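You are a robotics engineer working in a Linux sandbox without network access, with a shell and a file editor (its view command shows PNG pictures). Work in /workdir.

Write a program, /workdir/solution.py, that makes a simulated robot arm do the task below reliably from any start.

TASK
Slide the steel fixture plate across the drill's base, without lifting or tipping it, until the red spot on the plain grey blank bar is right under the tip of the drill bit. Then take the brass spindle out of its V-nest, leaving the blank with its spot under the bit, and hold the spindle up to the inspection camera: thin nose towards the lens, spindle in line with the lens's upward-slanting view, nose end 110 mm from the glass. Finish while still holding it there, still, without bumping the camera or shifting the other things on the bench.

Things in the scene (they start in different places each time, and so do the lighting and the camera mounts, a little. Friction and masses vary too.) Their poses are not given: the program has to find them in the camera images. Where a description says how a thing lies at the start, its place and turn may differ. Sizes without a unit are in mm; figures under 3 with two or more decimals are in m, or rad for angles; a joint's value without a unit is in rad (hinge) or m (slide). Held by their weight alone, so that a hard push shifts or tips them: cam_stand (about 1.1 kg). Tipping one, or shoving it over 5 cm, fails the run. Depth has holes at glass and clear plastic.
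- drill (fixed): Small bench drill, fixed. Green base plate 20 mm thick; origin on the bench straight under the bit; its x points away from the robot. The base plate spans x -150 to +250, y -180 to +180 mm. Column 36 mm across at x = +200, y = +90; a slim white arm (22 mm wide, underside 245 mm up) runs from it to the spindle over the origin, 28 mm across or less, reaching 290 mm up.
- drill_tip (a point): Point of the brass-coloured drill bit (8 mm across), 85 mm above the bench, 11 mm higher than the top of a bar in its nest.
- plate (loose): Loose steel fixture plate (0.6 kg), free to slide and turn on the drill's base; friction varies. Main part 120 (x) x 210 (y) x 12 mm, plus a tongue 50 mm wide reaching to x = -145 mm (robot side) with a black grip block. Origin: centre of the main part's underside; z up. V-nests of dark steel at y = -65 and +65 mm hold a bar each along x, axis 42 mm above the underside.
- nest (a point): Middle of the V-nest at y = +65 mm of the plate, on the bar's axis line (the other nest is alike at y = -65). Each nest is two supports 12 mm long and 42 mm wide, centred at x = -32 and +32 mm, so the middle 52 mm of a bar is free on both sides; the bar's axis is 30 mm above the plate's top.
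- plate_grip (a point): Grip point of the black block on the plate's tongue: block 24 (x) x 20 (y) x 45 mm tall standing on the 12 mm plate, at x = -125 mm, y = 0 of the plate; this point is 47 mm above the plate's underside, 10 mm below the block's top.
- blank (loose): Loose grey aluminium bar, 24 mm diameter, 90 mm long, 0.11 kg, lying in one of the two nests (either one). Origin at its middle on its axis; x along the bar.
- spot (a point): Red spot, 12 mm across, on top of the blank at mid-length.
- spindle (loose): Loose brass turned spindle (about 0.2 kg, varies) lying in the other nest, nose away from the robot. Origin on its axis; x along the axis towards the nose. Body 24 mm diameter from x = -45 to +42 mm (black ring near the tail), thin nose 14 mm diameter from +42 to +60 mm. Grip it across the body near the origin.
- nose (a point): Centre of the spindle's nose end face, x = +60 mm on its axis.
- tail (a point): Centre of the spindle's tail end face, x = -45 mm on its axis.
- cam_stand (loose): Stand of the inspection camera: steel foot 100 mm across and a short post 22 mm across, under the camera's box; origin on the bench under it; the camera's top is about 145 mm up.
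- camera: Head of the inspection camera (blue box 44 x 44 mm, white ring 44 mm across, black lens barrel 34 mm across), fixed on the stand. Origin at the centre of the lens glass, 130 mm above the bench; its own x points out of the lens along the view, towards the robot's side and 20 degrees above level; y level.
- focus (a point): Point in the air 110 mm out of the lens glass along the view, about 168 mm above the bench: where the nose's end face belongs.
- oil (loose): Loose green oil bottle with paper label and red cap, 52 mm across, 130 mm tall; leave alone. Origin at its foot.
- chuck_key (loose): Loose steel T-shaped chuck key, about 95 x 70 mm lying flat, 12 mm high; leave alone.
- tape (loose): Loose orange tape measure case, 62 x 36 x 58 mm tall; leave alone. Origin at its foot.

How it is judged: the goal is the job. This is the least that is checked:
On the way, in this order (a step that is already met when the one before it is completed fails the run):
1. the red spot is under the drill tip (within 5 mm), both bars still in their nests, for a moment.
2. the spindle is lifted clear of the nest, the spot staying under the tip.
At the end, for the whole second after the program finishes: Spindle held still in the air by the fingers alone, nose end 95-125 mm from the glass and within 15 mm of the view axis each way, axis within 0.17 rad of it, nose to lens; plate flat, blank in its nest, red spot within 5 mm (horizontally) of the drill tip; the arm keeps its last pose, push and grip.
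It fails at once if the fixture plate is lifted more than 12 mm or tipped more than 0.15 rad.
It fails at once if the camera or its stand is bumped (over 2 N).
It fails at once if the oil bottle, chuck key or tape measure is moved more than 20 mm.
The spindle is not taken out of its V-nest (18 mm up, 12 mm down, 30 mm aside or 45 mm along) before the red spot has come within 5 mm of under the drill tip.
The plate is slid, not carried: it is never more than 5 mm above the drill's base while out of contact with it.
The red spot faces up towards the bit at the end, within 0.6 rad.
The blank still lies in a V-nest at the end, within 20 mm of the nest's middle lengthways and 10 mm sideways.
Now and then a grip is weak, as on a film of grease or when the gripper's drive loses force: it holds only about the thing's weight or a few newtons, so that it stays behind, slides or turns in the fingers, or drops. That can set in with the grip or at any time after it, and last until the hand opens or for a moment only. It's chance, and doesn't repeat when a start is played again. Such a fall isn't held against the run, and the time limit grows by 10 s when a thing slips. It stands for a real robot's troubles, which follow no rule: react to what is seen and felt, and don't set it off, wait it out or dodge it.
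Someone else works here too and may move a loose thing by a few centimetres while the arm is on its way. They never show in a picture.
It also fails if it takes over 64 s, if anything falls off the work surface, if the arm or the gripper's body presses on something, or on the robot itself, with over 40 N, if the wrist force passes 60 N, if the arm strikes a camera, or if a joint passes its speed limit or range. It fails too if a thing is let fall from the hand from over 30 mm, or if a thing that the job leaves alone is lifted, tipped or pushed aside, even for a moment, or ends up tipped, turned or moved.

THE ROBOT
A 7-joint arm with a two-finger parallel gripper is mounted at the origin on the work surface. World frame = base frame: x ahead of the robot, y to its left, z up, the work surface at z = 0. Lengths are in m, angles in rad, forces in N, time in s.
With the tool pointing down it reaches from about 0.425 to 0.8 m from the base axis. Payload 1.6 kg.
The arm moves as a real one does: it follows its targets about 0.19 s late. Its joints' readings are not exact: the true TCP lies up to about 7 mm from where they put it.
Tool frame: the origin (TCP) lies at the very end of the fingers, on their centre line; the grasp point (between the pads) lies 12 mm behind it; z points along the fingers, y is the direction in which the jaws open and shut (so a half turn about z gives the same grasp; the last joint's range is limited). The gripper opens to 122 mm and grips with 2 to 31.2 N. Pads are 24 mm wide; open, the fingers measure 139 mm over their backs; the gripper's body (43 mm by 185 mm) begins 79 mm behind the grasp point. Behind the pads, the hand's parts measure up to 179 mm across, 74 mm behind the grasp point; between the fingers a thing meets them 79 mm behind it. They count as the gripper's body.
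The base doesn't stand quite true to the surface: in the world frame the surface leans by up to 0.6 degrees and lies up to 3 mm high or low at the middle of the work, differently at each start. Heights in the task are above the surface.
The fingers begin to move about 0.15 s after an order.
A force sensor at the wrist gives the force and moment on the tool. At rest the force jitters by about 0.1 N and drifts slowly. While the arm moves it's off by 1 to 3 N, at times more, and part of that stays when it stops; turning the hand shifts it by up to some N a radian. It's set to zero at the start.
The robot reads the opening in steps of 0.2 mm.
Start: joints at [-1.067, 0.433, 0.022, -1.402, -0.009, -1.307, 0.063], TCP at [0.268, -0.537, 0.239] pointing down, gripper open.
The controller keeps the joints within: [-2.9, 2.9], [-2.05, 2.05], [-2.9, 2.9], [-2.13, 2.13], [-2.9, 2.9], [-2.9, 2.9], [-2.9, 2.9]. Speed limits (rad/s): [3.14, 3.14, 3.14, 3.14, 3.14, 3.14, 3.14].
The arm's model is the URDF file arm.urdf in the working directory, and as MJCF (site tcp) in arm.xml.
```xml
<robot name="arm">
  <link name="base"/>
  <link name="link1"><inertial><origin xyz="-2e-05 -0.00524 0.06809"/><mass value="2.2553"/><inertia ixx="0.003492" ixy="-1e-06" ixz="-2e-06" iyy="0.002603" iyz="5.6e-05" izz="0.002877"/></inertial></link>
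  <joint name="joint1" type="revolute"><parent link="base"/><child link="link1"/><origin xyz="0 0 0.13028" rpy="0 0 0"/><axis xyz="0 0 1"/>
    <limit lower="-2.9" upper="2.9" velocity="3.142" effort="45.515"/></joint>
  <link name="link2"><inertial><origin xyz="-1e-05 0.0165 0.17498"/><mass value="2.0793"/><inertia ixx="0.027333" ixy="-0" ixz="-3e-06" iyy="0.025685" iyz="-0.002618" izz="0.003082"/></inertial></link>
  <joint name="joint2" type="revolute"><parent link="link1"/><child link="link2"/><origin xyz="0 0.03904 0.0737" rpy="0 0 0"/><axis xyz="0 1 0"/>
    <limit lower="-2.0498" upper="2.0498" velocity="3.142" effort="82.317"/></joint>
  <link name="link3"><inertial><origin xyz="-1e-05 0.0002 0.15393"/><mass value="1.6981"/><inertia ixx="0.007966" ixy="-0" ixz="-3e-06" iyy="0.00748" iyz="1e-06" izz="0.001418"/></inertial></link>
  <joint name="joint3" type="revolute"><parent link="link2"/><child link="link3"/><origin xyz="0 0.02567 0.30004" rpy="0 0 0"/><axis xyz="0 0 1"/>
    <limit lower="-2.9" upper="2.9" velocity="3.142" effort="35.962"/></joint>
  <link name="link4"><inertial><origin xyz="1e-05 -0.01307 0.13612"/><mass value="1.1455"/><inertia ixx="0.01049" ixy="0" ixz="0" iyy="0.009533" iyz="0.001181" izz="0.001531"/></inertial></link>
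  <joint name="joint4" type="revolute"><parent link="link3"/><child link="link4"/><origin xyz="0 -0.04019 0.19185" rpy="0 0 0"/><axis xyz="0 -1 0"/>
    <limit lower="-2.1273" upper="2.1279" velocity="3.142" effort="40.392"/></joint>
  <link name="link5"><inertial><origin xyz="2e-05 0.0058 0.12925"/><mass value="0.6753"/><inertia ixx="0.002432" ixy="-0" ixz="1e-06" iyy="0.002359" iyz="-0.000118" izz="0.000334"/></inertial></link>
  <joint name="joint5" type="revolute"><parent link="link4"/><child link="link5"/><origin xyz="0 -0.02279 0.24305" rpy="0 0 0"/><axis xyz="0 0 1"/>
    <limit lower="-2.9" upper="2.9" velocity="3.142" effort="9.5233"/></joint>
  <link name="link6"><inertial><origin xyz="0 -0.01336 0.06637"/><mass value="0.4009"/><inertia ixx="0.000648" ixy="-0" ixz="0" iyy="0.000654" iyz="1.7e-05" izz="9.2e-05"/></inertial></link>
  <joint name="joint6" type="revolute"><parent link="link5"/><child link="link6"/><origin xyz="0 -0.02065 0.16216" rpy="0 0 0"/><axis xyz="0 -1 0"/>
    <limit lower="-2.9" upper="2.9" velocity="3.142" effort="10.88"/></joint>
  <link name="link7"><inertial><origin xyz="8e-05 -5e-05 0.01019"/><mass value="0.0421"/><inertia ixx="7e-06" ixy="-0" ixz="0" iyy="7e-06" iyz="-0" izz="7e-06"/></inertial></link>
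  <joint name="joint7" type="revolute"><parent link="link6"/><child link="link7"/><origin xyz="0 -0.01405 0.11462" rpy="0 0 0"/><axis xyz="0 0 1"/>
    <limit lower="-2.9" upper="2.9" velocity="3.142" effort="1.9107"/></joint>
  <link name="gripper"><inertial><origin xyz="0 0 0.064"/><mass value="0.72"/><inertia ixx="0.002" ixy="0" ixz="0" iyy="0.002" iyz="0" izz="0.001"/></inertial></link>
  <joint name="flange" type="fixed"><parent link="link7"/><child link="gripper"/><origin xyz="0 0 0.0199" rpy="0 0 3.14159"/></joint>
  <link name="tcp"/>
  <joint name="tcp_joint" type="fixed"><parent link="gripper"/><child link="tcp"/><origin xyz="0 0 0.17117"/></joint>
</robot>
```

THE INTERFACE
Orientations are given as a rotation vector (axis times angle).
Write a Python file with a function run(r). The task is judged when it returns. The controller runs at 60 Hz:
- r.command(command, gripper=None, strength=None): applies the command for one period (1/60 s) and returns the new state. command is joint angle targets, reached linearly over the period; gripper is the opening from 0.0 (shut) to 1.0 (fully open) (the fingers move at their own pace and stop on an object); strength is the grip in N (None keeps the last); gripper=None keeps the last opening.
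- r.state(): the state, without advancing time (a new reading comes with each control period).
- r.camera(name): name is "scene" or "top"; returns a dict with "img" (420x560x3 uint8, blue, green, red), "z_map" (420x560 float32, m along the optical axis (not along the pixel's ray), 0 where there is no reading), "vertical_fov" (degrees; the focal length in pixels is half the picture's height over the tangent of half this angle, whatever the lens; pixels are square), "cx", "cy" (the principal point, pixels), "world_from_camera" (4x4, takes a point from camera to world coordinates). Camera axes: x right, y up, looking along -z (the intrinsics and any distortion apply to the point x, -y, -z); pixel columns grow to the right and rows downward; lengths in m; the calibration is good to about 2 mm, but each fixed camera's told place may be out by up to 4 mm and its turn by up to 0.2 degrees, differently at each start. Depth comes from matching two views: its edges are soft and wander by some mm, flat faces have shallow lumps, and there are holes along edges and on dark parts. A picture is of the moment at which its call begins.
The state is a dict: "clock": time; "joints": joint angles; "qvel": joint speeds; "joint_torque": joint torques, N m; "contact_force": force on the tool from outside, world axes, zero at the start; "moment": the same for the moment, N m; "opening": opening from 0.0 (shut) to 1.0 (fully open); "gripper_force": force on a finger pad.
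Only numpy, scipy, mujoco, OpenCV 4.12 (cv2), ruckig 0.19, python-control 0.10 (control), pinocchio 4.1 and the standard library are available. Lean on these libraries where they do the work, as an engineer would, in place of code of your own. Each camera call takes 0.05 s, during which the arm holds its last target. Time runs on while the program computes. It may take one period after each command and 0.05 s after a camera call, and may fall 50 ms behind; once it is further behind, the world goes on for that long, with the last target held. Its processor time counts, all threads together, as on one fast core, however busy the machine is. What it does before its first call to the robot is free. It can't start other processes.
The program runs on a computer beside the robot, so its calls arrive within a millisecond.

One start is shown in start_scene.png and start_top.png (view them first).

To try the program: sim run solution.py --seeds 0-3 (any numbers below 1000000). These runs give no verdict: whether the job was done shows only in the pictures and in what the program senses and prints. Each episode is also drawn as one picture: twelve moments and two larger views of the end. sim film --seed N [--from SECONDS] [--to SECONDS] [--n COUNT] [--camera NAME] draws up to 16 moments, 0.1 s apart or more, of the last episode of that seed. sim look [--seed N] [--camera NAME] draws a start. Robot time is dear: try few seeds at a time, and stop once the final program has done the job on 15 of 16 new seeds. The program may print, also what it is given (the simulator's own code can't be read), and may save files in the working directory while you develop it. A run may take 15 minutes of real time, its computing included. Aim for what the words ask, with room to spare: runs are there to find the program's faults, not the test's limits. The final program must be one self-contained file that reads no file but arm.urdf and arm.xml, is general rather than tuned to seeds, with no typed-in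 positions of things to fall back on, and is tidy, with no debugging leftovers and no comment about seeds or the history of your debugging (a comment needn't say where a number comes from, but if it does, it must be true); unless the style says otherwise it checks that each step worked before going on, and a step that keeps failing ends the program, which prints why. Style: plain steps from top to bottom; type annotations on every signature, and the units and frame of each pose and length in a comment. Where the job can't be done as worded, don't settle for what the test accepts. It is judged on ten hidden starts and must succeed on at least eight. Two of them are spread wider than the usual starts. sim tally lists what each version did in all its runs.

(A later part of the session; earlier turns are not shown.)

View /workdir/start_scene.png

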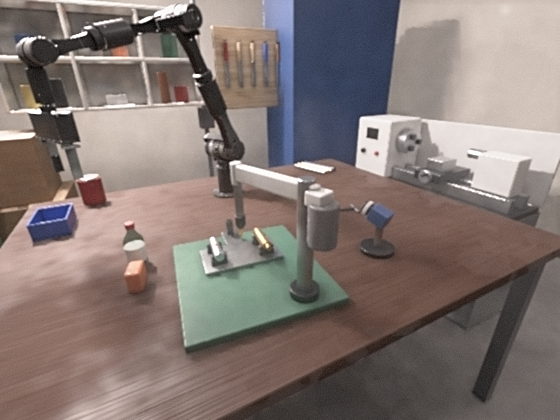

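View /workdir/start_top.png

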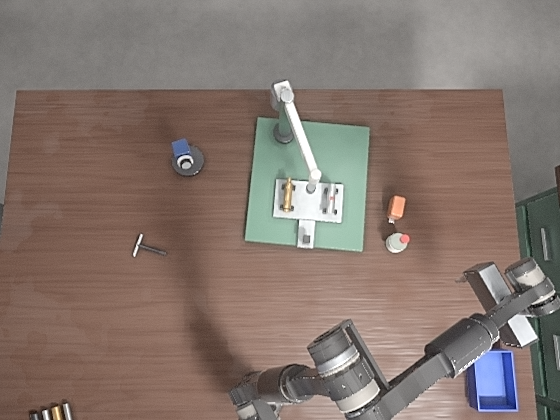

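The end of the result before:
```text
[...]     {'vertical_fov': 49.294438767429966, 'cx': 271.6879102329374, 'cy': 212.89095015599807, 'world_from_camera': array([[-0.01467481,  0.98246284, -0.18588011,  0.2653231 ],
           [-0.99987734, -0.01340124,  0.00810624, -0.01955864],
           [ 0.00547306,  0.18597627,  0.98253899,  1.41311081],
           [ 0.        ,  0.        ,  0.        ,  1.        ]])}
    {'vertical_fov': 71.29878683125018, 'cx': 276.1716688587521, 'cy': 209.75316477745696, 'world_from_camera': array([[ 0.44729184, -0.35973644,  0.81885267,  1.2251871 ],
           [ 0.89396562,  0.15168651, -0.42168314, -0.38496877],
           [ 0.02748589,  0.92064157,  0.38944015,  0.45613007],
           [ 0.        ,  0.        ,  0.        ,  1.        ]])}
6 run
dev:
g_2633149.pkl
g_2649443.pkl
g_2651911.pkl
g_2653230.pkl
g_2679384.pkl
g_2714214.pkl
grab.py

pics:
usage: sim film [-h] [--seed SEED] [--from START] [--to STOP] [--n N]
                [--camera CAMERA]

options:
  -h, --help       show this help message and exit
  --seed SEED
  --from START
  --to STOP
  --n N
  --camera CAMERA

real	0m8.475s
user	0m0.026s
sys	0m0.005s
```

```bash
cd /workdir/dev; i=0; for k in 2714214 2679384 2633149 2649443 2651911 2653230; do mv g_$k.pkl s$i.pkl; i=$((i+1)); done
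cat > v.py <<'E'
import pickle,cv2,numpy as np
D=[pickle.load(open(f's{i}.pkl','rb')) for i in range(6)]
for c in('top','scene'):
    im=[d[c][0]['img'] for d in D]
    cv2.imwrite(f'{c}.png',np.vstack([np.hstack(im[:3]),np.hstack(im[3:])]))
E
python v.py; python -c "import matplotlib; print('mpl')"
```

View /workdir/dev/top.png

View /workdir/dev/scene.png

```text
mpl
```

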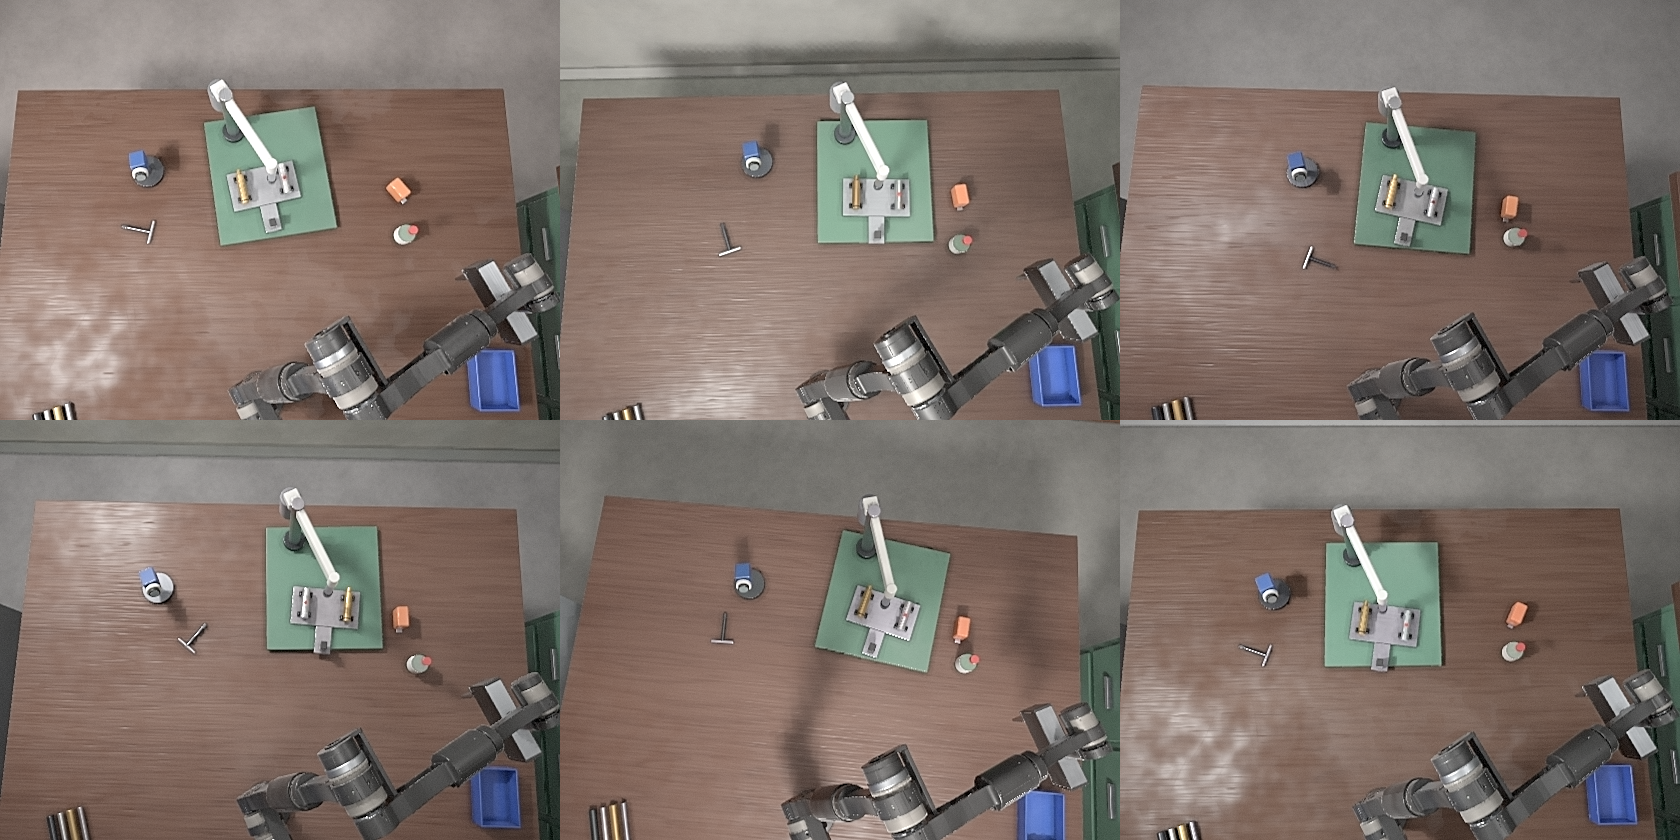

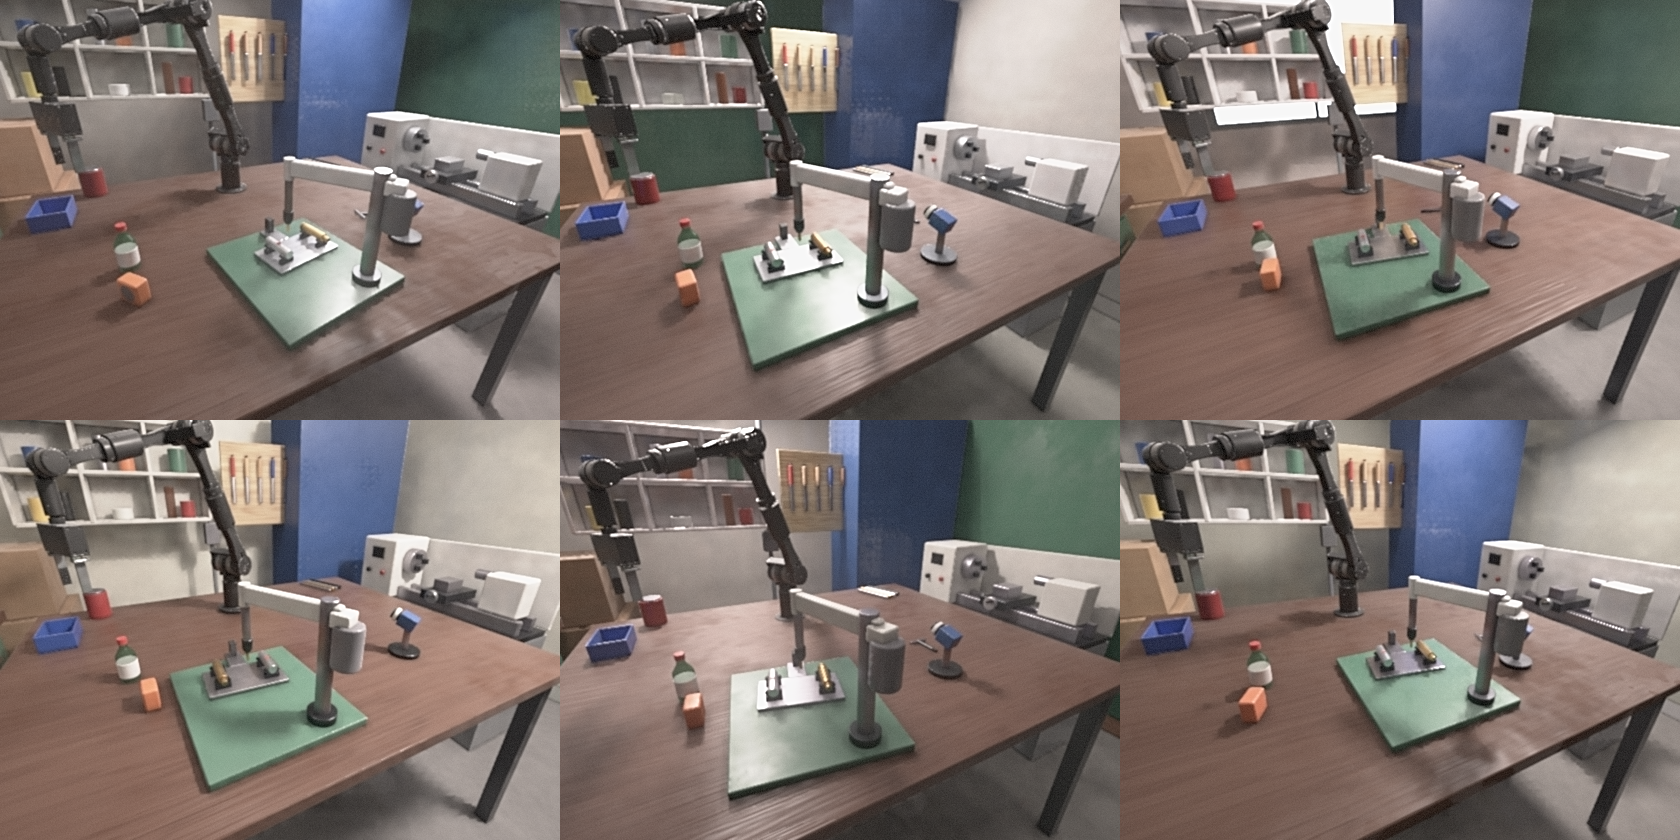

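```bash
cd /workdir/dev; cat > v2.py <<'E'
import pickle,cv2,numpy as np
import matplotlib; matplotlib.use('Agg'); import matplotlib.pyplot as plt
D=[pickle.load(open(f's{i}.pkl','rb')) for i in range(6)]
def cloud(c):
    h,w=c['z_map'].shape; f=h/2/np.tan(np.radians(c['vertical_fov'])/2)
    u,v=np.meshgrid(np.arange(w),np.arange(h)); z=c['z_map']
    P=np.stack([(u-c['cx'])/f*z,-(v-c['cy'])/f*z,-z],-1); T=c['world_from_camera']
    P=P@T[:3,:3].T+T[:3,3]; P[z==0]=np.nan
    return P
if __name__=='__main__':
  fig,a=plt.subplots(2,2,figsize=(18,13))
  for i,s in enumerate((1,3)):
    c=D[s]['top'][0];P=cloud(c)
    a[i,0].imshow(c['img'][...,::-1]);a[i,1].imshow(P[...,2],vmin=-.01,vmax=.15,cmap='turbo')
    for x in a[i]: x.set_xlim(130,400);x.set_ylim(260,70)
  plt.tight_layout();plt.savefig('a.png')
  fig,a=plt.subplots(2,3,figsize=(20,11))
  for i,n in enumerate(('top','scene')):
    P=cloud(D[1][n][0]);Q=cloud(D[1][n][1])
    a[i,0].imshow(P[...,2],vmin=-.01,vmax=.01,cmap='turbo')
    a[i,1].imshow(Q[...,2],vmin=-.01,vmax=.01,cmap='turbo')
    a[i,2].imshow(P[...,2]-Q[...,2],vmin=-.01,vmax=.01,cmap='turbo')
    print(np.std(D[1][n][0]['img'].astype(float)-D[1][n][1]['img']))
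  plt.tight_layout();plt.savefig('b.png')
E
python v2.py
```

View /workdir/dev/a.png

View /workdir/dev/b.png

```text
3.414879292968763
3.5642813563597295
```

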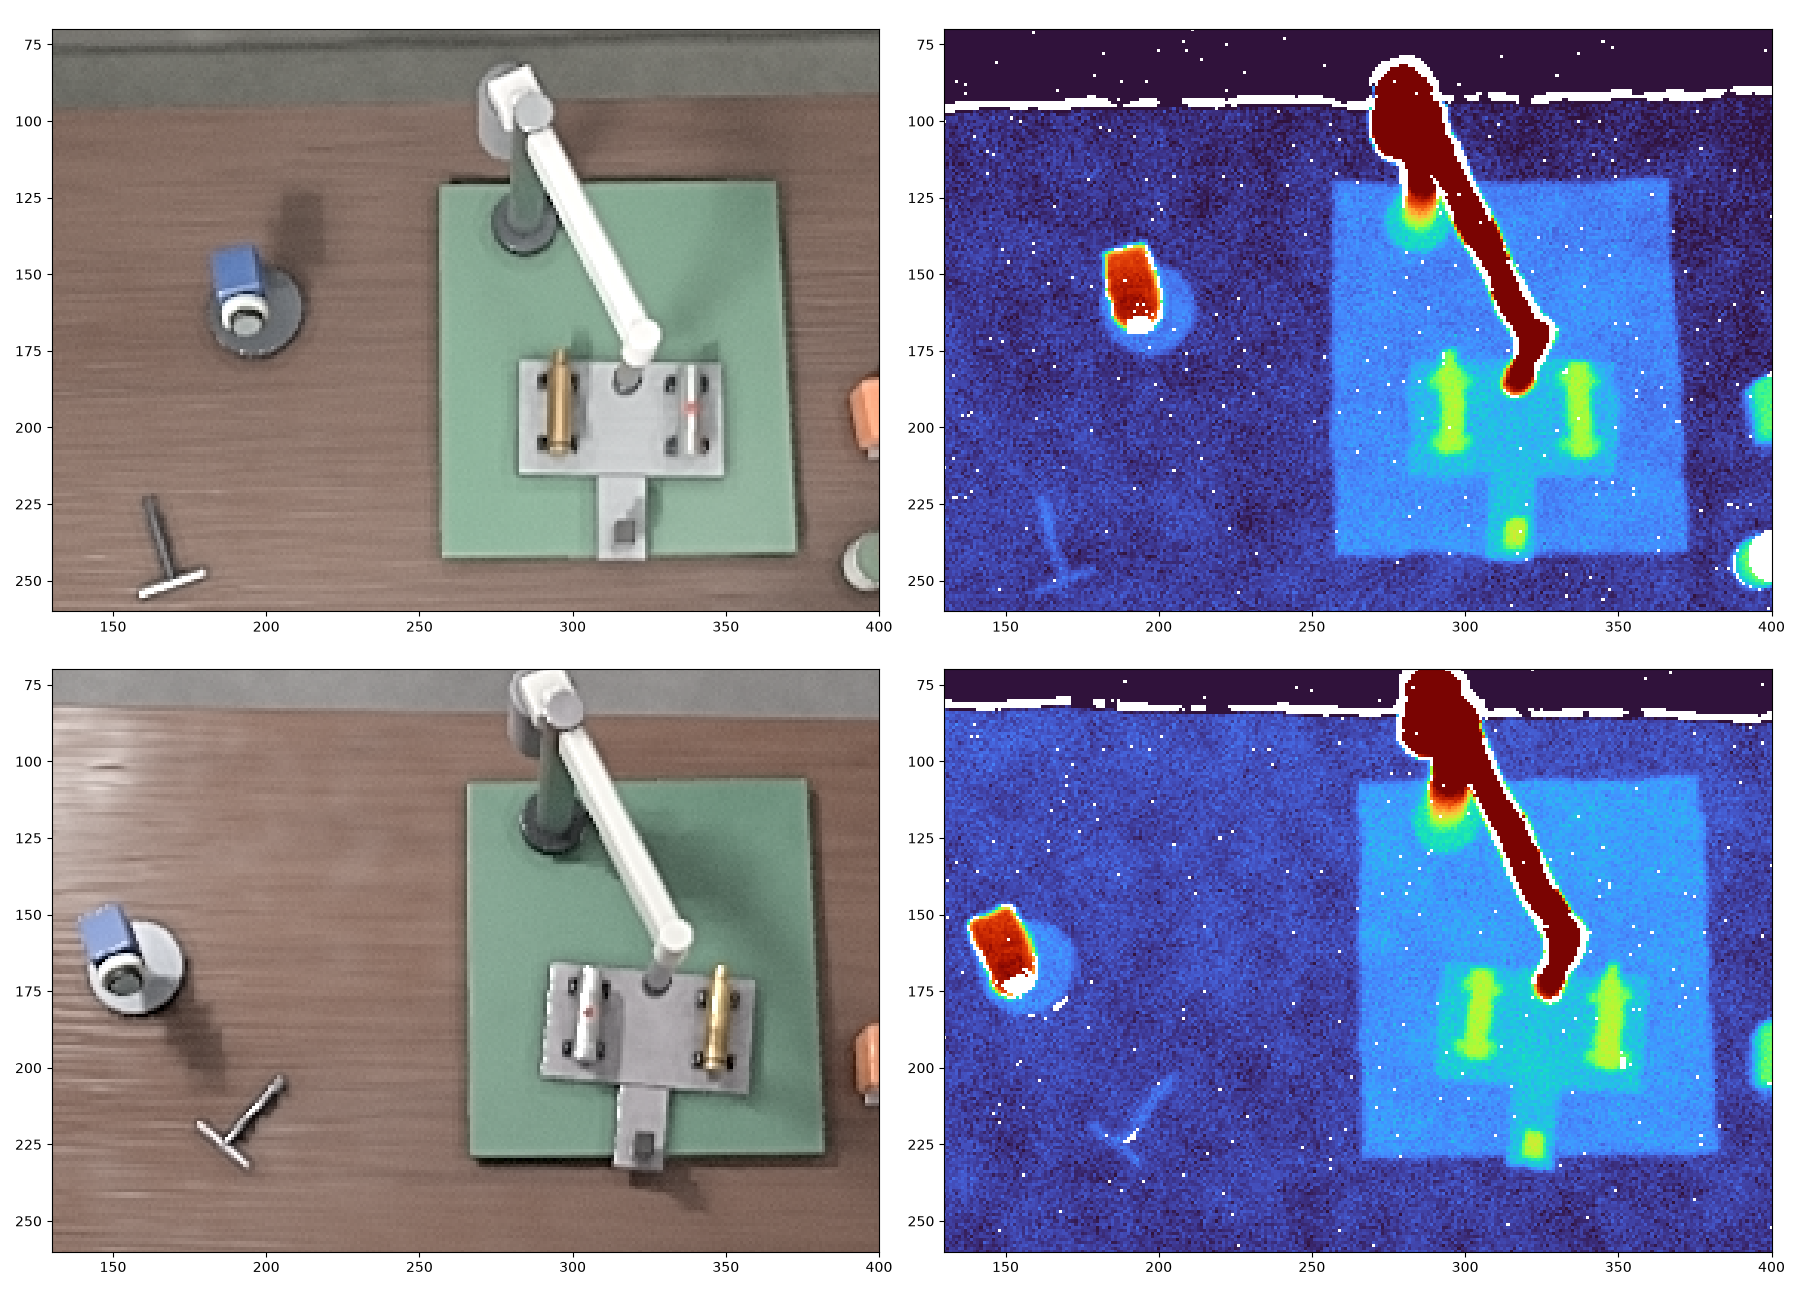

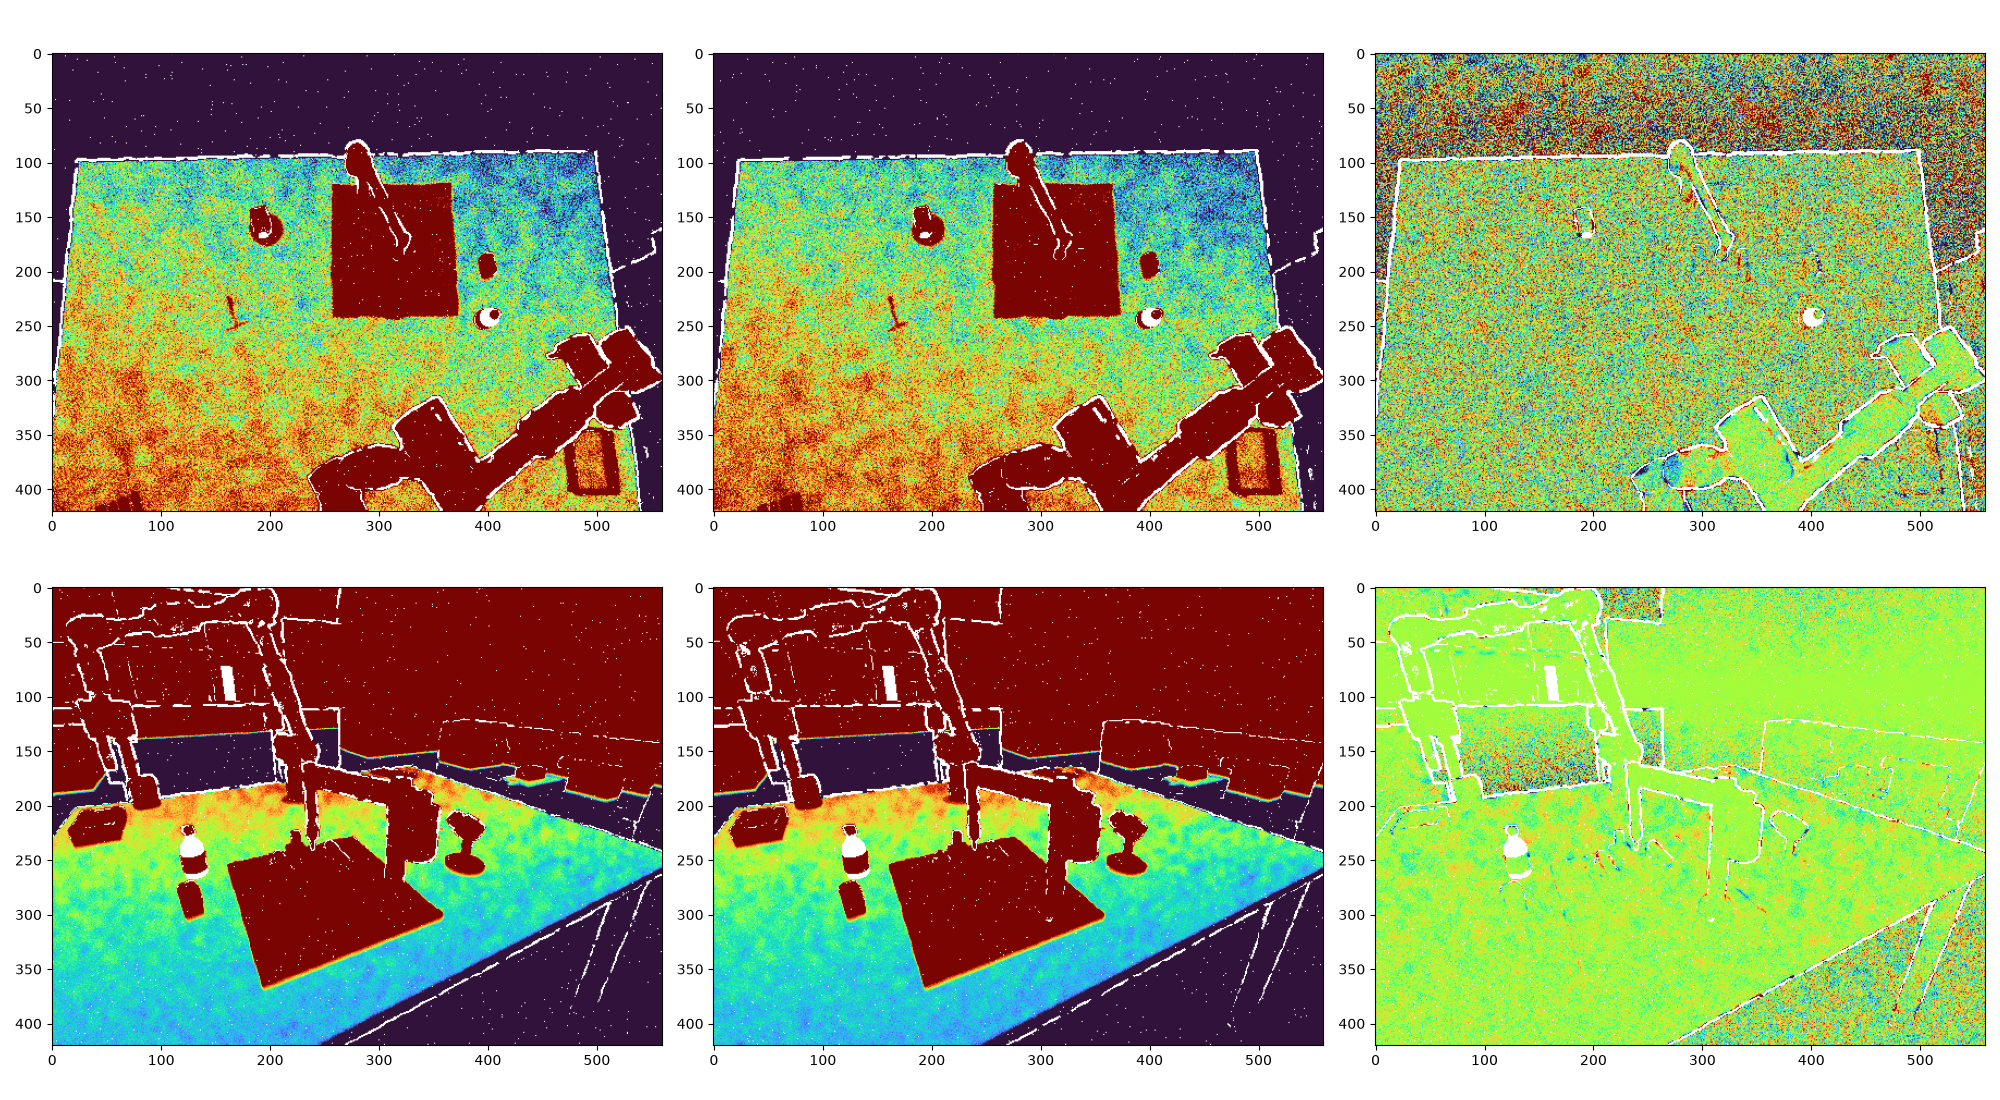

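```bash
cd /workdir/dev; cat > v3.py <<'E'
from v2 import *
from scipy.optimize import least_squares
def proj(c,p):
    T=c['world_from_camera'];q=(p-T[:3,3])@T[:3,:3];f=210/np.tan(np.radians(c['vertical_fov'])/2)
    return np.array([c['cx']+f*q[0]/-q[2],c['cy']-f*q[1]/-q[2]])
rows=[]
for d in D:
    P=cloud(d['top'][0]); im=np.mean([c['img'] for c in d['top']],0).astype(np.uint8)
    h=cv2.cvtColor(im,cv2.COLOR_BGR2HSV)
    m=(h[...,0]>100)&(h[...,0]<125)&(h[...,1]>70)&(P[...,2]>.09)&(P[...,2]<.17)&(P[...,1]>0)&(P[...,0]>.3)
    cam=np.nanmedian(P[m],0)
    m=(P[...,2]>.055)&(P[...,2]<.08)&(P[...,0]>.4)&(P[...,0]<.7)&(abs(P[...,1]+.12)<.15)
    pl=np.nanmedian(P[m],0)
    print(cam.round(3),pl.round(3))
    row=[]
    for n in('top','scene'):
        im=np.mean([c['img'] for c in d[n]],0).astype(np.uint8)
        for p,w in((cam,25),(pl,50)):
            u,v=proj(d[n][0],p).astype(int)
            row.append(cv2.resize(im[v-w:v+w,u-w:u+w],(450,450),interpolation=cv2.INTER_CUBIC))
        P=np.nanmean([cloud(c) for c in d[n]],0).reshape(-1,3)
        Q=P[(abs(P[:,2])<.013)&(P[:,0]>.2)&(P[:,0]<.9)&(abs(P[:,1])<.55)]
        A=np.c_[Q[:,:2]-[.6,0],np.ones(len(Q))]
        f=least_squares(lambda x:A@x-Q[:,2],[0,0,0],loss='cauchy',f_scale=.002).x
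        z=P[:,2]-(P[:,:2]-[.6,0])@f[:2]-f[2]
        print('  ',n,f.round(4),np.median(z[(z>.012)&(z<.027)&(P[:,0]>.4)&(abs(P[:,1])<.4)]).round(4))
    rows.append(np.hstack(row))
cv2.imwrite('a.png',np.vstack(rows[:3]));cv2.imwrite('b.png',np.vstack(rows[3:]))
E
python v3.py 2>&1 | grep -v Warn
```

View /workdir/dev/a.png

View /workdir/dev/b.png

```text
  P=np.nanmean([cloud(c) for c in d[n]],0).reshape(-1,3)
[0.673 0.348 0.145] [ 0.62  -0.068  0.072]
   top [0.0001 0.0064 0.0082] 0.02
   scene [-0.0046  0.0083  0.0084] 0.02
[0.711 0.216 0.129] [ 0.582 -0.151  0.068]
   top [-0.0087  0.0031 -0.0013] 0.0197
   scene [-0.0082  0.002  -0.0018] 0.0198
[0.668 0.25  0.138] [ 0.577 -0.076  0.071]
   top [0.004  0.0069 0.0047] 0.0201
   scene [ 0.0012  0.011  -0.0002] 0.0199
[0.656 0.36  0.132] [ 0.597 -0.162  0.07 ]
   top [0.0094 0.0007 0.001 ] 0.02
   scene [ 0.0102  0.0019 -0.0021] 0.0199
[0.68  0.264 0.13 ] [ 0.618 -0.135  0.068]
   top [-0.0073 -0.0023 -0.0015] 0.02
   scene [-0.0085 -0.0001  0.0055] 0.0199
[0.659 0.337 0.135] [ 0.538 -0.069  0.07 ]
   top [-0.0007  0.009   0.0009] 0.0196
   scene [-0.0026  0.0077 -0.0002] 0.0199
```

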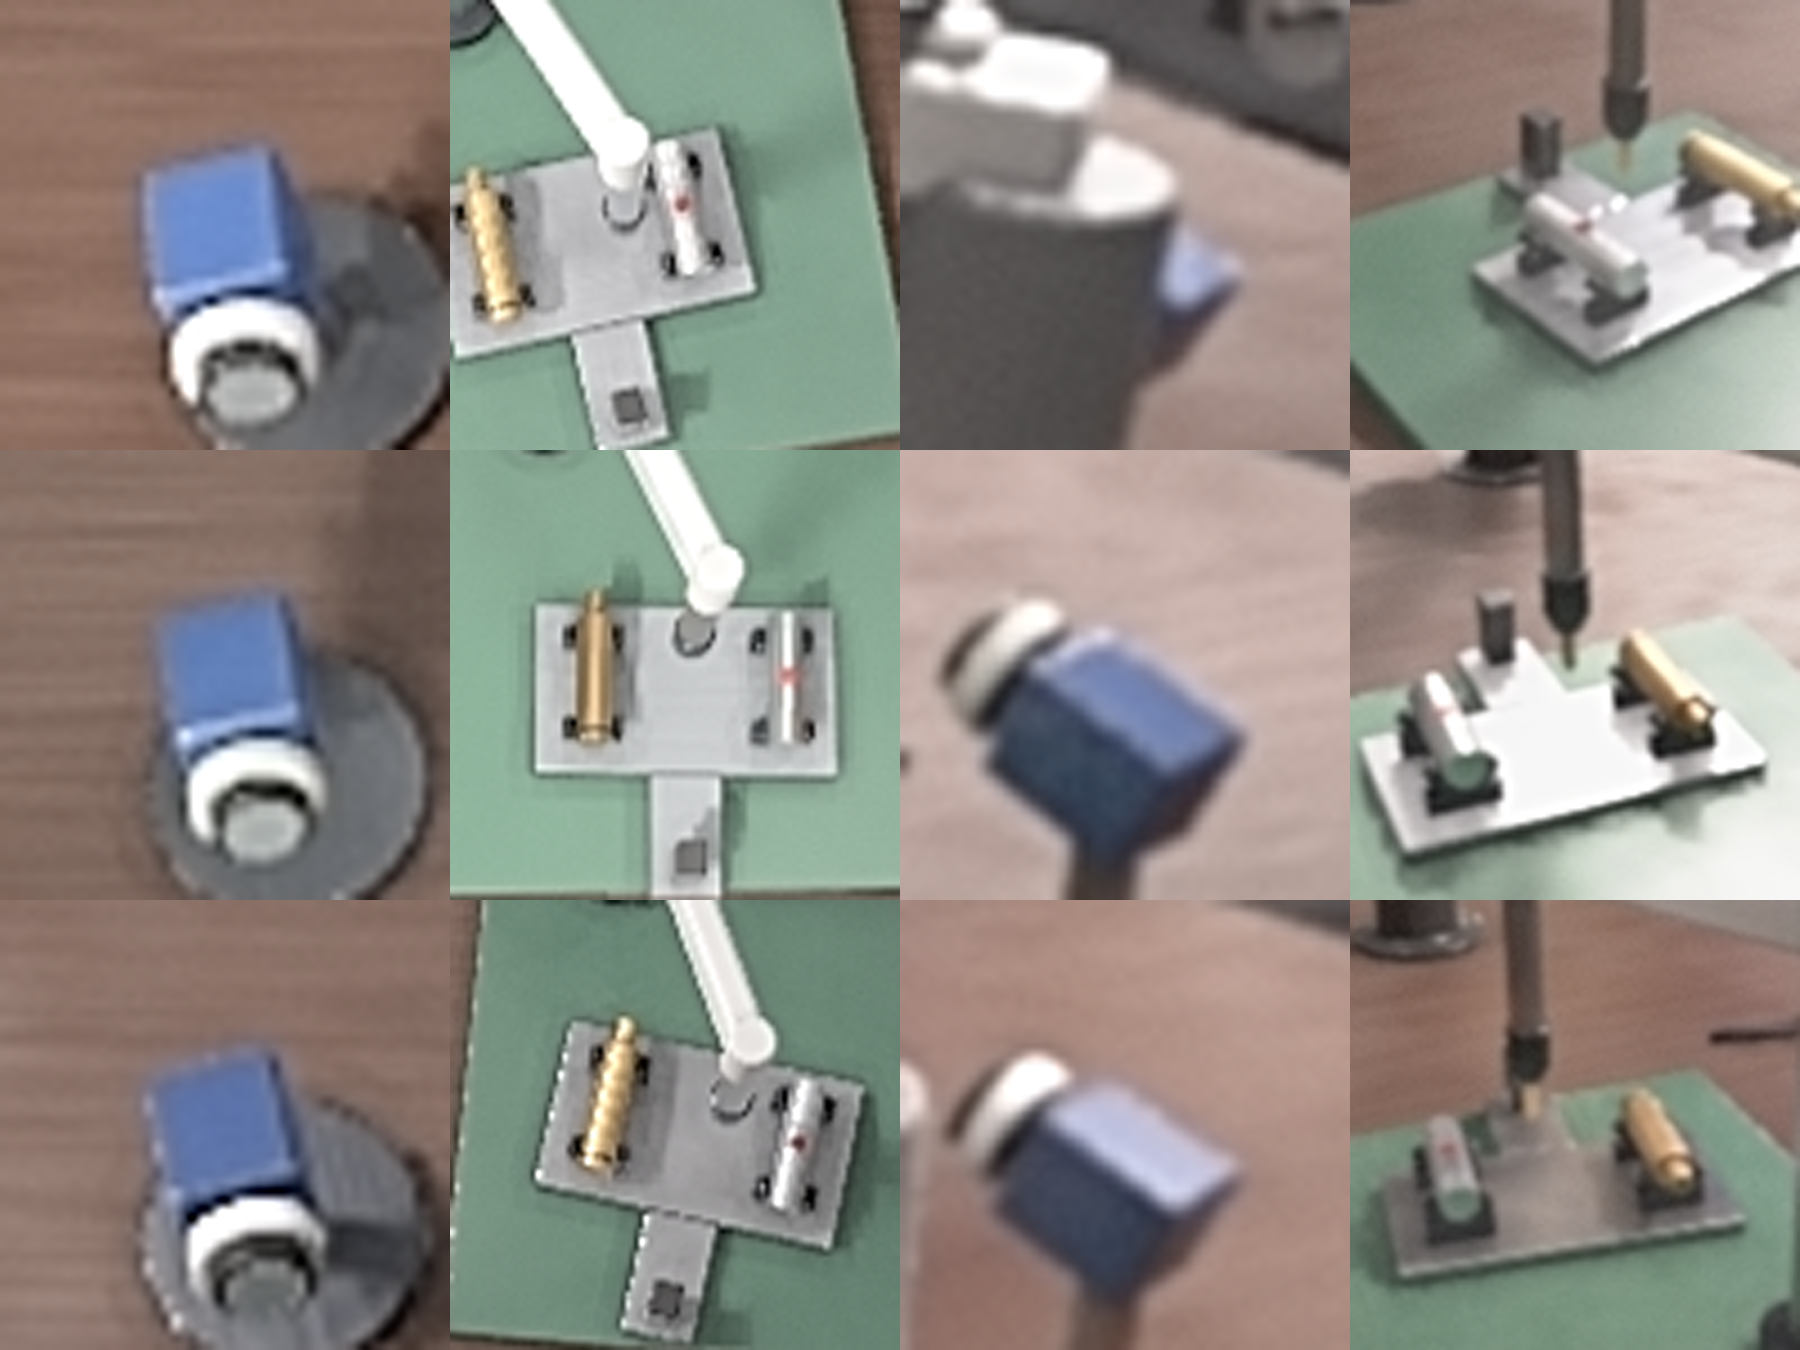

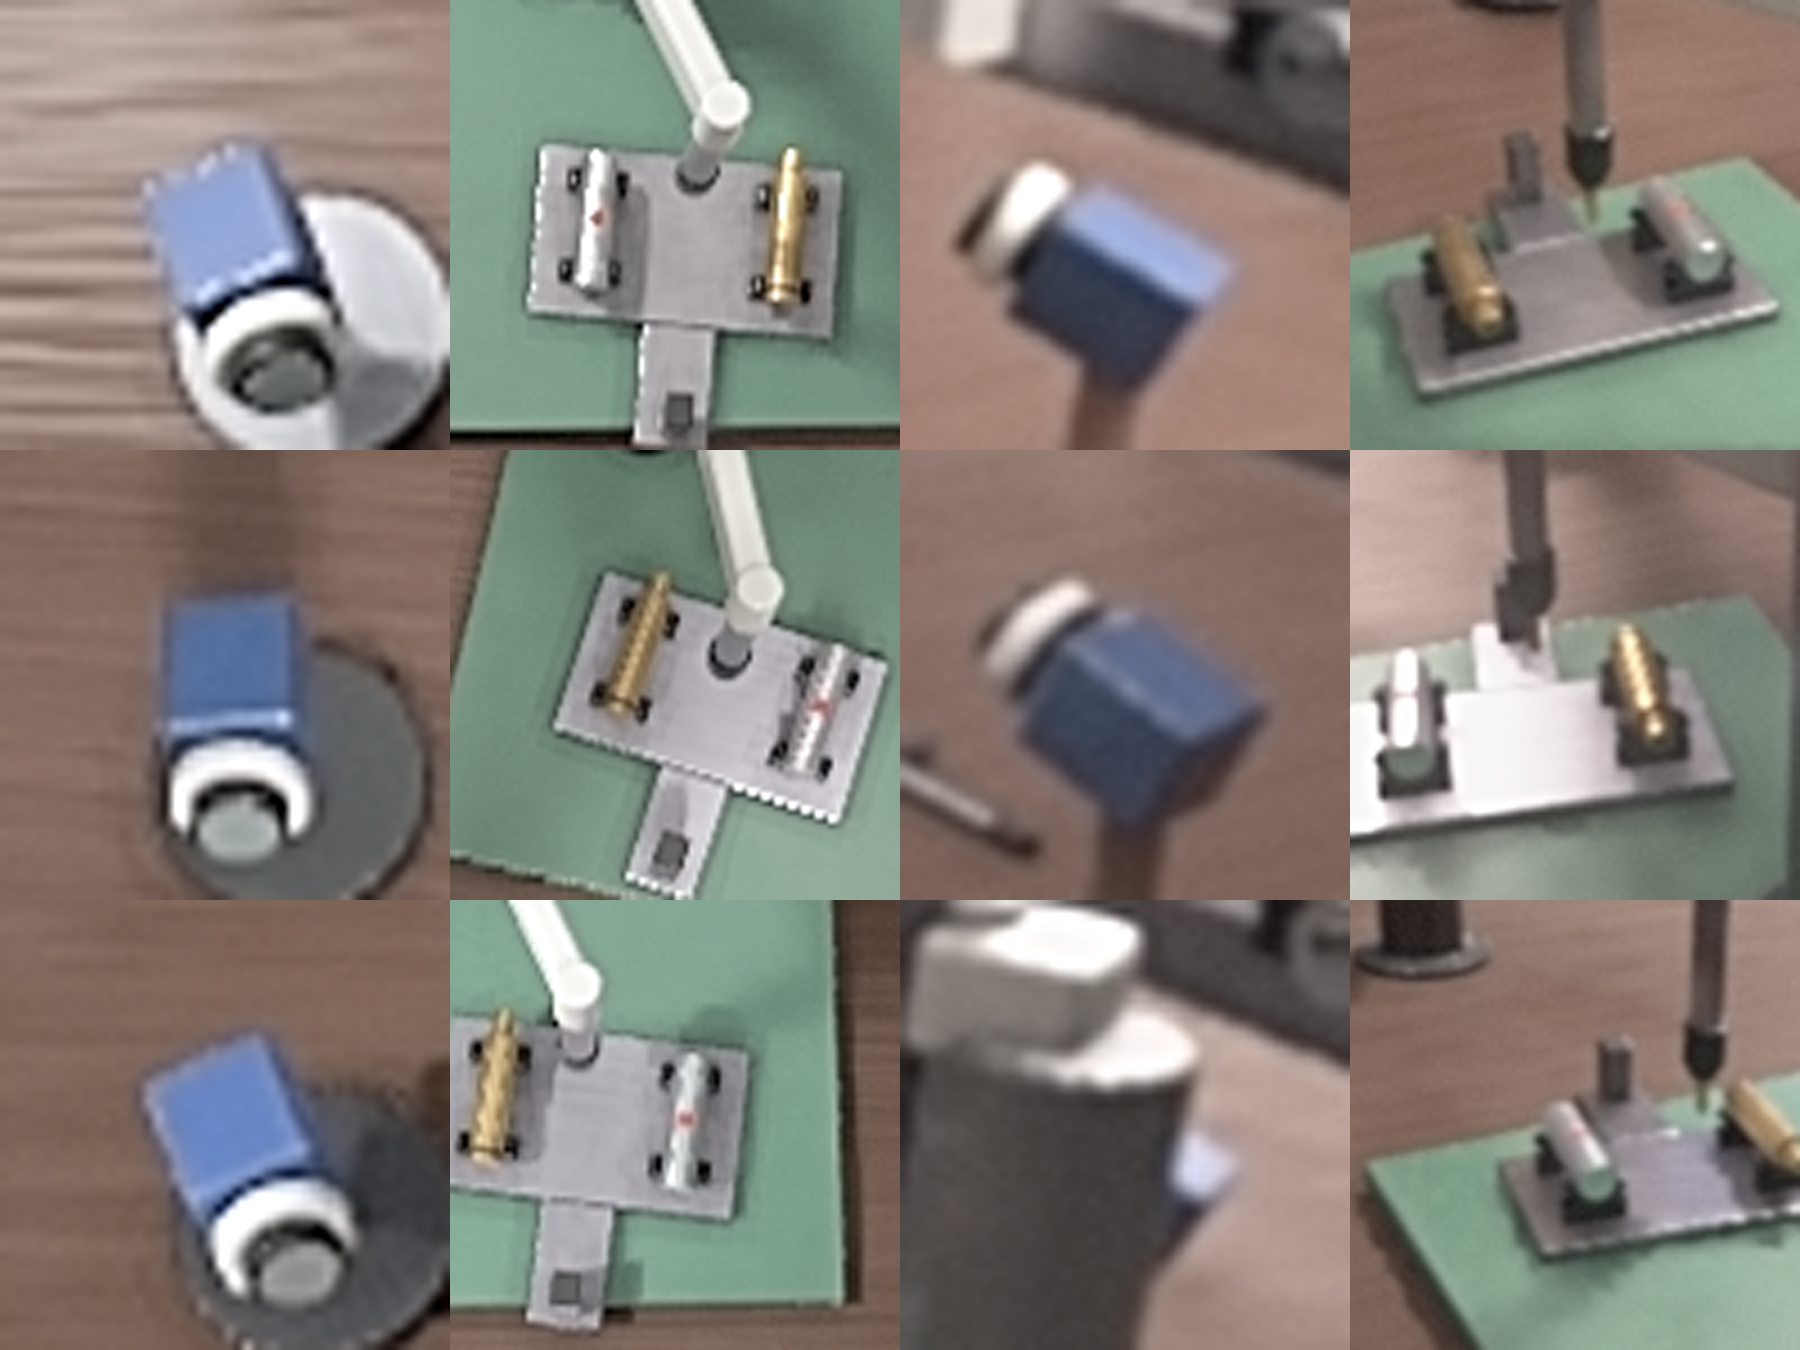

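```bash
cd /workdir/dev; cat > p0.py <<'E'
import cv2, numpy as np, pickle
from scipy.optimize import least_squares
from scipy.spatial.transform import Rotation
def pose(p=(0,0,0),yaw=0.,pitch=0.):
    T=np.eye(4);T[:3,:3]=Rotation.from_euler('ZY',[yaw,pitch]).as_matrix();T[:3,3]=p;return T
def apply(T,P): return P@T[:3,:3].T+T[:3,3]
class View:
    def __init__(s,shots):
        c=shots[0]
        s.bgr=np.mean([k['img'] for k in shots],0,dtype=np.float32)
        s.lab=cv2.cvtColor(s.bgr/255,cv2.COLOR_BGR2Lab)
        z=np.array([k['z_map'] for k in shots]); n=(z>0).sum(0)
        s.depth=np.where(n>len(shots)/2,z.sum(0)/np.maximum(n,1),np.nan).astype(np.float32)
        h,w=s.depth.shape; s.f=h/2/np.tan(np.radians(c['vertical_fov'])/2); s.c=np.array([c['cx'],c['cy']])
        u,v=np.meshgrid(np.arange(w),np.arange(h))
        s.rays=np.stack([(u-s.c[0])/s.f,(s.c[1]-v)/s.f,-np.ones((h,w))],-1)
        s.T=c['world_from_camera'].copy()
        s.near=cv2.erode(np.nan_to_num(s.depth,nan=9),np.ones((5,5)))
    def cloud(s): return apply(s.T,s.rays*s.depth[...,None])
    def project(s,P):
        q=(P-s.T[:3,3])@s.T[:3,:3]; d=-q[...,2]
        return s.c+s.f*q[...,:2]*[1,-1]/d[...,None],d
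def level(v):
    P=v.cloud()[::3,::3].reshape(-1,3)
    Q=P[(abs(P[:,2])<.025)&(np.hypot(P[:,0]-.6,P[:,1])<.5)]
    A=np.c_[Q[:,:2]-[.6,0],np.ones(len(Q))]
    f=least_squares(lambda x:A@x-Q[:,2],[0,0,np.percentile(Q[:,2],30)],loss='cauchy',f_scale=.002).x
    T=np.eye(4);T[:3,:3]=Rotation.from_rotvec([f[1],-f[0],0]).as_matrix();T[:3,3]=[.6,0,f[2]]-T[:3,:3]@[.6,0,0]
    v.T=np.linalg.inv(T)@v.T
    return T
def segs(c,z,step=.006,m=.006):
    c=np.array(c,float);P=[];Tn=[];I=[]
    for i,(a,b) in enumerate(zip(c,np.roll(c,-1,0))):
        L=np.linalg.norm(b-a);t=(b-a)/L
        for s in np.arange(m,L-m+1e-9,step): P.append([*(a+s*t),z]);Tn.append([*t,0]);I.append(i)
    return np.array(P),np.array(Tn),np.array(I)
def search(v,P,Tn,reach,w=(1,2,2)):
    uv,d=v.project(P);t=v.project(P+1e-3*Tn)[0]-uv;t/=np.linalg.norm(t,axis=1)[:,None];n=np.c_[-t[:,1],t[:,0]]
    s=np.arange(-reach-.5,reach+.51,.25)
    prof=0
    for k in(-1,0,1):
        g=(uv[:,None]+s[None,:,None]*n[:,None]+k*t[:,None]).astype(np.float32)
        prof=prof+cv2.remap(v.lab,g[...,0],g[...,1],cv2.INTER_CUBIC)/3
    g=np.linalg.norm((prof[:,4:]-prof[:,:-4])*w,axis=2);s=s[2:-2]
    k=g.argmax(1);ok=(k>0)&(k<len(s)-1)&(g.max(1)>4)
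    ij=uv.round().astype(int);ok&=v.near[ij[:,1],ij[:,0]]>d-.04
    return uv+s[k,None]*n,n,ok
def fit(v,M,x,reaches=(5,3,2,2)):
    P,Tn,I=M
    for reach in reaches:
        T=pose([x[0],x[1],0],x[2]);e,n,ok=search(v,apply(T,P),Tn@T[:3,:3].T,reach)
        f=lambda x:((v.project(apply(pose([x[0],x[1],0],x[2]),P))[0]-e)*n).sum(1)
        x=least_squares(lambda x:f(x)[ok],x,loss='cauchy',f_scale=.5).x
    r=f(x)
    return x,[round(float(np.median(r[ok&(I==i)])),2) if (ok&(I==i)).any() else None for i in range(I.max()+1)]
BASE=segs([(-.15,-.18),(.25,-.18),(.25,.18),(-.15,.18)],.02)
PL=segs([(-.06,-.105),(.06,-.105),(.06,.105),(-.06,.105),(-.06,.025),(-.145,.025),(-.145,-.025),(-.06,-.025)],.032,.004)
def coarse_base(v):
    P=v.cloud();m=((abs(P[...,2]-.02)<.008)&(v.lab[...,1]<-4)).astype(np.uint8)
    m=cv2.morphologyEx(m,cv2.MORPH_OPEN,np.ones((3,3)))
    c,sz,a=cv2.minAreaRect(P[m>0][:,:2].astype(np.float32));a=np.radians((a+45)%90-45)
    return np.array([c[0]-.05*np.cos(a),c[1]-.05*np.sin(a),a])
def coarse_plate(vs,drill):
    G=.003;P=np.vstack([v.cloud().reshape(-1,3) for v in vs]);P=apply(np.linalg.inv(drill),P[P[:,2]<.09])
    rng=[[-.3,.3],[-.3,.3]]
    n=np.histogram2d(P[:,0],P[:,1],200,rng)[0];H=np.histogram2d(P[:,0],P[:,1],200,rng,weights=np.clip(P[:,2]-.02,0,.03))[0]
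    H=(H/np.maximum(n,1)).astype(np.float32);K=(n>0).astype(np.float32)
    g=(np.arange(111)-55)*G;X,Y=np.meshgrid(g,g,indexing='ij');best=(-9,)
    for a in np.radians(np.arange(-45,46,2.5)):
        x=X*np.cos(a)+Y*np.sin(a);y=-X*np.sin(a)+Y*np.cos(a)
        T=.012*(((abs(x)<.06)&(abs(y)<.105))|((abs(x+.1)<.045)&(abs(y)<.025)))
        T[((abs(x)<.045)&(abs(abs(y)-.065)<.012))|((abs(x+.125)<.012)&(abs(y)<.01))]=.03
        T=T.astype(np.float32)
        S=2*cv2.matchTemplate(H,T,cv2.TM_CCORR)-cv2.matchTemplate(K,T*T,cv2.TM_CCORR)
        i,j=np.unravel_index(S.argmax(),S.shape)
        best=max(best,(S[i,j],(i+55.5)*G-.3,(j+55.5)*G-.3,a))
    return np.array(best[1:])
if __name__=='__main__':
  np.set_printoptions(precision=1,suppress=True)
  for i in range(6):
    d=pickle.load(open(f's{i}.pkl','rb'));vs=[View(d[n]) for n in('top','scene')]
    for v in vs: level(v)
    x0=coarse_base(vs[0]);print(i)
    for v in vs:
        x,r=fit(v,BASE,x0);print('  base',x*1e3,r)
        v.T=np.linalg.inv(pose([x[0],x[1],0],x[2]))@v.T
    x0=coarse_plate(vs,np.eye(4));print('  coarse',x0*1e3)
    for v in vs:
        x,r=fit(v,PL,x0,(3,2,2));print('  plate',x*1e3,r)
        # spot
        Pl=pose([x[0],x[1],0],x[2]);out=[]
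        for sy in(-.065,.065):
            X,Y=np.meshgrid(np.arange(-.025,.025,.001),np.arange(-.011,.0111,.001));Z=.062+np.sqrt(.012**2-Y**2)
            uv=v.project(apply(Pl,np.stack([X,Y+sy,Z],-1)))[0].astype(np.float32);L=cv2.remap(v.lab,uv[...,0],uv[...,1],1)
            a=L[...,1]-np.median(L[...,1]);w=np.clip(a-a.max()*.4,0,99)
            out.append(np.array([np.median(L[...,2]),a.max(),(w*X).sum()/w.sum()*1e3,(w*Y).sum()/w.sum()*1e3]))
        print('       ',*out)
E
python p0.py
```

```text
0
  base [613.3 -31.6 149.1] [0.25, 0.5, 0.25, 0.25]
  base [608.8 -34.2 148.3] [-0.0, -0.01, 0.25, 0.5]
  coarse [13.5 22.5 87.3]
  plate [11.6 23.  69.8] [0.24, 0.26, 0.26, -0.01, 0.01, 0.24, 0.24, 0.25]
        [ 1.1 14.2  0.3 -0.6] [25.3  1.2 -3.8 -3.8]
  plate [15.  22.7 68.2] [0.0, 0.0, -0.75, -0.25, -0.0, -0.25, -0.24, -0.26]
        [ 1.3  5.7 -4.9  2.9] [15.1  6.3 -1.9 -8.7]
1
  base [ 594.1 -153.9   -7.2] [0.26, 0.0, 0.24, 0.0]
  base [ 599.  -162.4   -8.6] [0.23, 0.02, 0.51, 0.25]
  coarse [ -7.5  -4.5 -43.6]
  plate [-10.3  -4.7 -25.5] [0.49, 0.22, 0.5, 0.29, 0.48, -0.22, 0.52, 0.13]
        [ 2.4 18.2  0.3 -1.4] [23.2  1.  -0.  -1.1]
  plate [ -6.6  -4.3 -25.4] [-0.01, -0.02, -0.24, -0.98, -0.01, -0.49, 0.01, -0.5]
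        [ 1.9  6.5 -2.6 -3.7] [12.4 10.   0.4 -9.2]
2
  base [ 579.9 -105.   -70.3] [0.26, 0.5, 0.49, 0.25]
  base [ 576.3 -104.9  -71.5] [0.02, 0.02, 0.26, -0.0]
  coarse [   1.5   13.5 -130.9]
  plate [   2.    12.3 -132.2] [0.24, 0.26, 0.25, 0.26, -0.01, 0.25, 0.01, 0.24]
        [-0.  10.6 -1.6 -1.4] [22.9  2.2 -7.1 -5.6]
  plate [   5.    11.1 -125.8] [0.1, 0.01, 0.53, -0.37, -0.27, 0.62, -0.21, 0.22]
        [ 2.7  6.4 -5.5  0.6] [21.1  2.1  5.7 -4.6]
3
  base [ 620.2 -164.5   33.4] [0.25, 0.01, 0.24, -0.0]
  base [ 621.9 -161.9   32.2] [-0.0, -0.01, 0.25, 0.0]
  coarse [-19.5  -4.5 -87.3]
  plate [ -20.4   -3.7 -105.9] [0.0, 0.26, 0.13, 0.23, 0.25, -0.26, -0.0, 0.49]
        [ 21.6   1.8 -14.5   0.5] [ 0.8 12.9  0.1 -2.7]
  plate [ -17.6   -4.7 -100.5] [0.22, -0.02, 0.52, -0.23, 0.26, 0.01, 0.24, 0.01]
        [17.4  1.3  4.8 -3. ] [ 5.3  8.8 -2.8 -1.8]
4
  base [ 617.6 -161.  -144.1] [0.25, -0.0, 0.25, -0.0]
  base [ 620.2 -157.2 -140.2] [-0.01, 0.0, 1.26, 0.25]
  coarse [  4.5  -7.5 -87.3]
  plate [   2.7   -6.9 -101.7] [0.38, -0.01, 0.25, 0.1, 0.53, -0.01, 0.22, -0.24]
        [ 0.3 13.1  3.4 -0.6] [ 21.4   1.3 -12.4  -5.4]
  plate [  4.2 -10.7 -96.7] [0.01, -0.0, -0.01, 0.0, 0.24, 0.0, 0.01, -0.75]
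        [ 0.9  2.5 -1.4  6.5] [20.3  1.4 12.  -4.6]
5
  base [577.4  -2.3  -1.8] [0.24, 0.24, 0.27, 0.21]
  base [580.2  -4.2   2.8] [0.0, -0.0, 0.0, 0.25]
  coarse [ -22.5   -4.5 -130.9]
  plate [ -21.7   -7.  -137.2] [0.5, 0.25, 0.5, 0.25, 0.25, 0.0, 0.25, 0.5]
        [-0.4 15.7 -2.9  0. ] [24.1  0.7 -7.7 -4. ]
  plate [ -18.8   -7.3 -137.7] [0.03, -0.02, 0.23, -0.48, -0.04, -0.24, -1.71, -0.24]
        [ 1.4  5.5 -8.8  0.8] [17.2  5.   0.4 -7.9]
```

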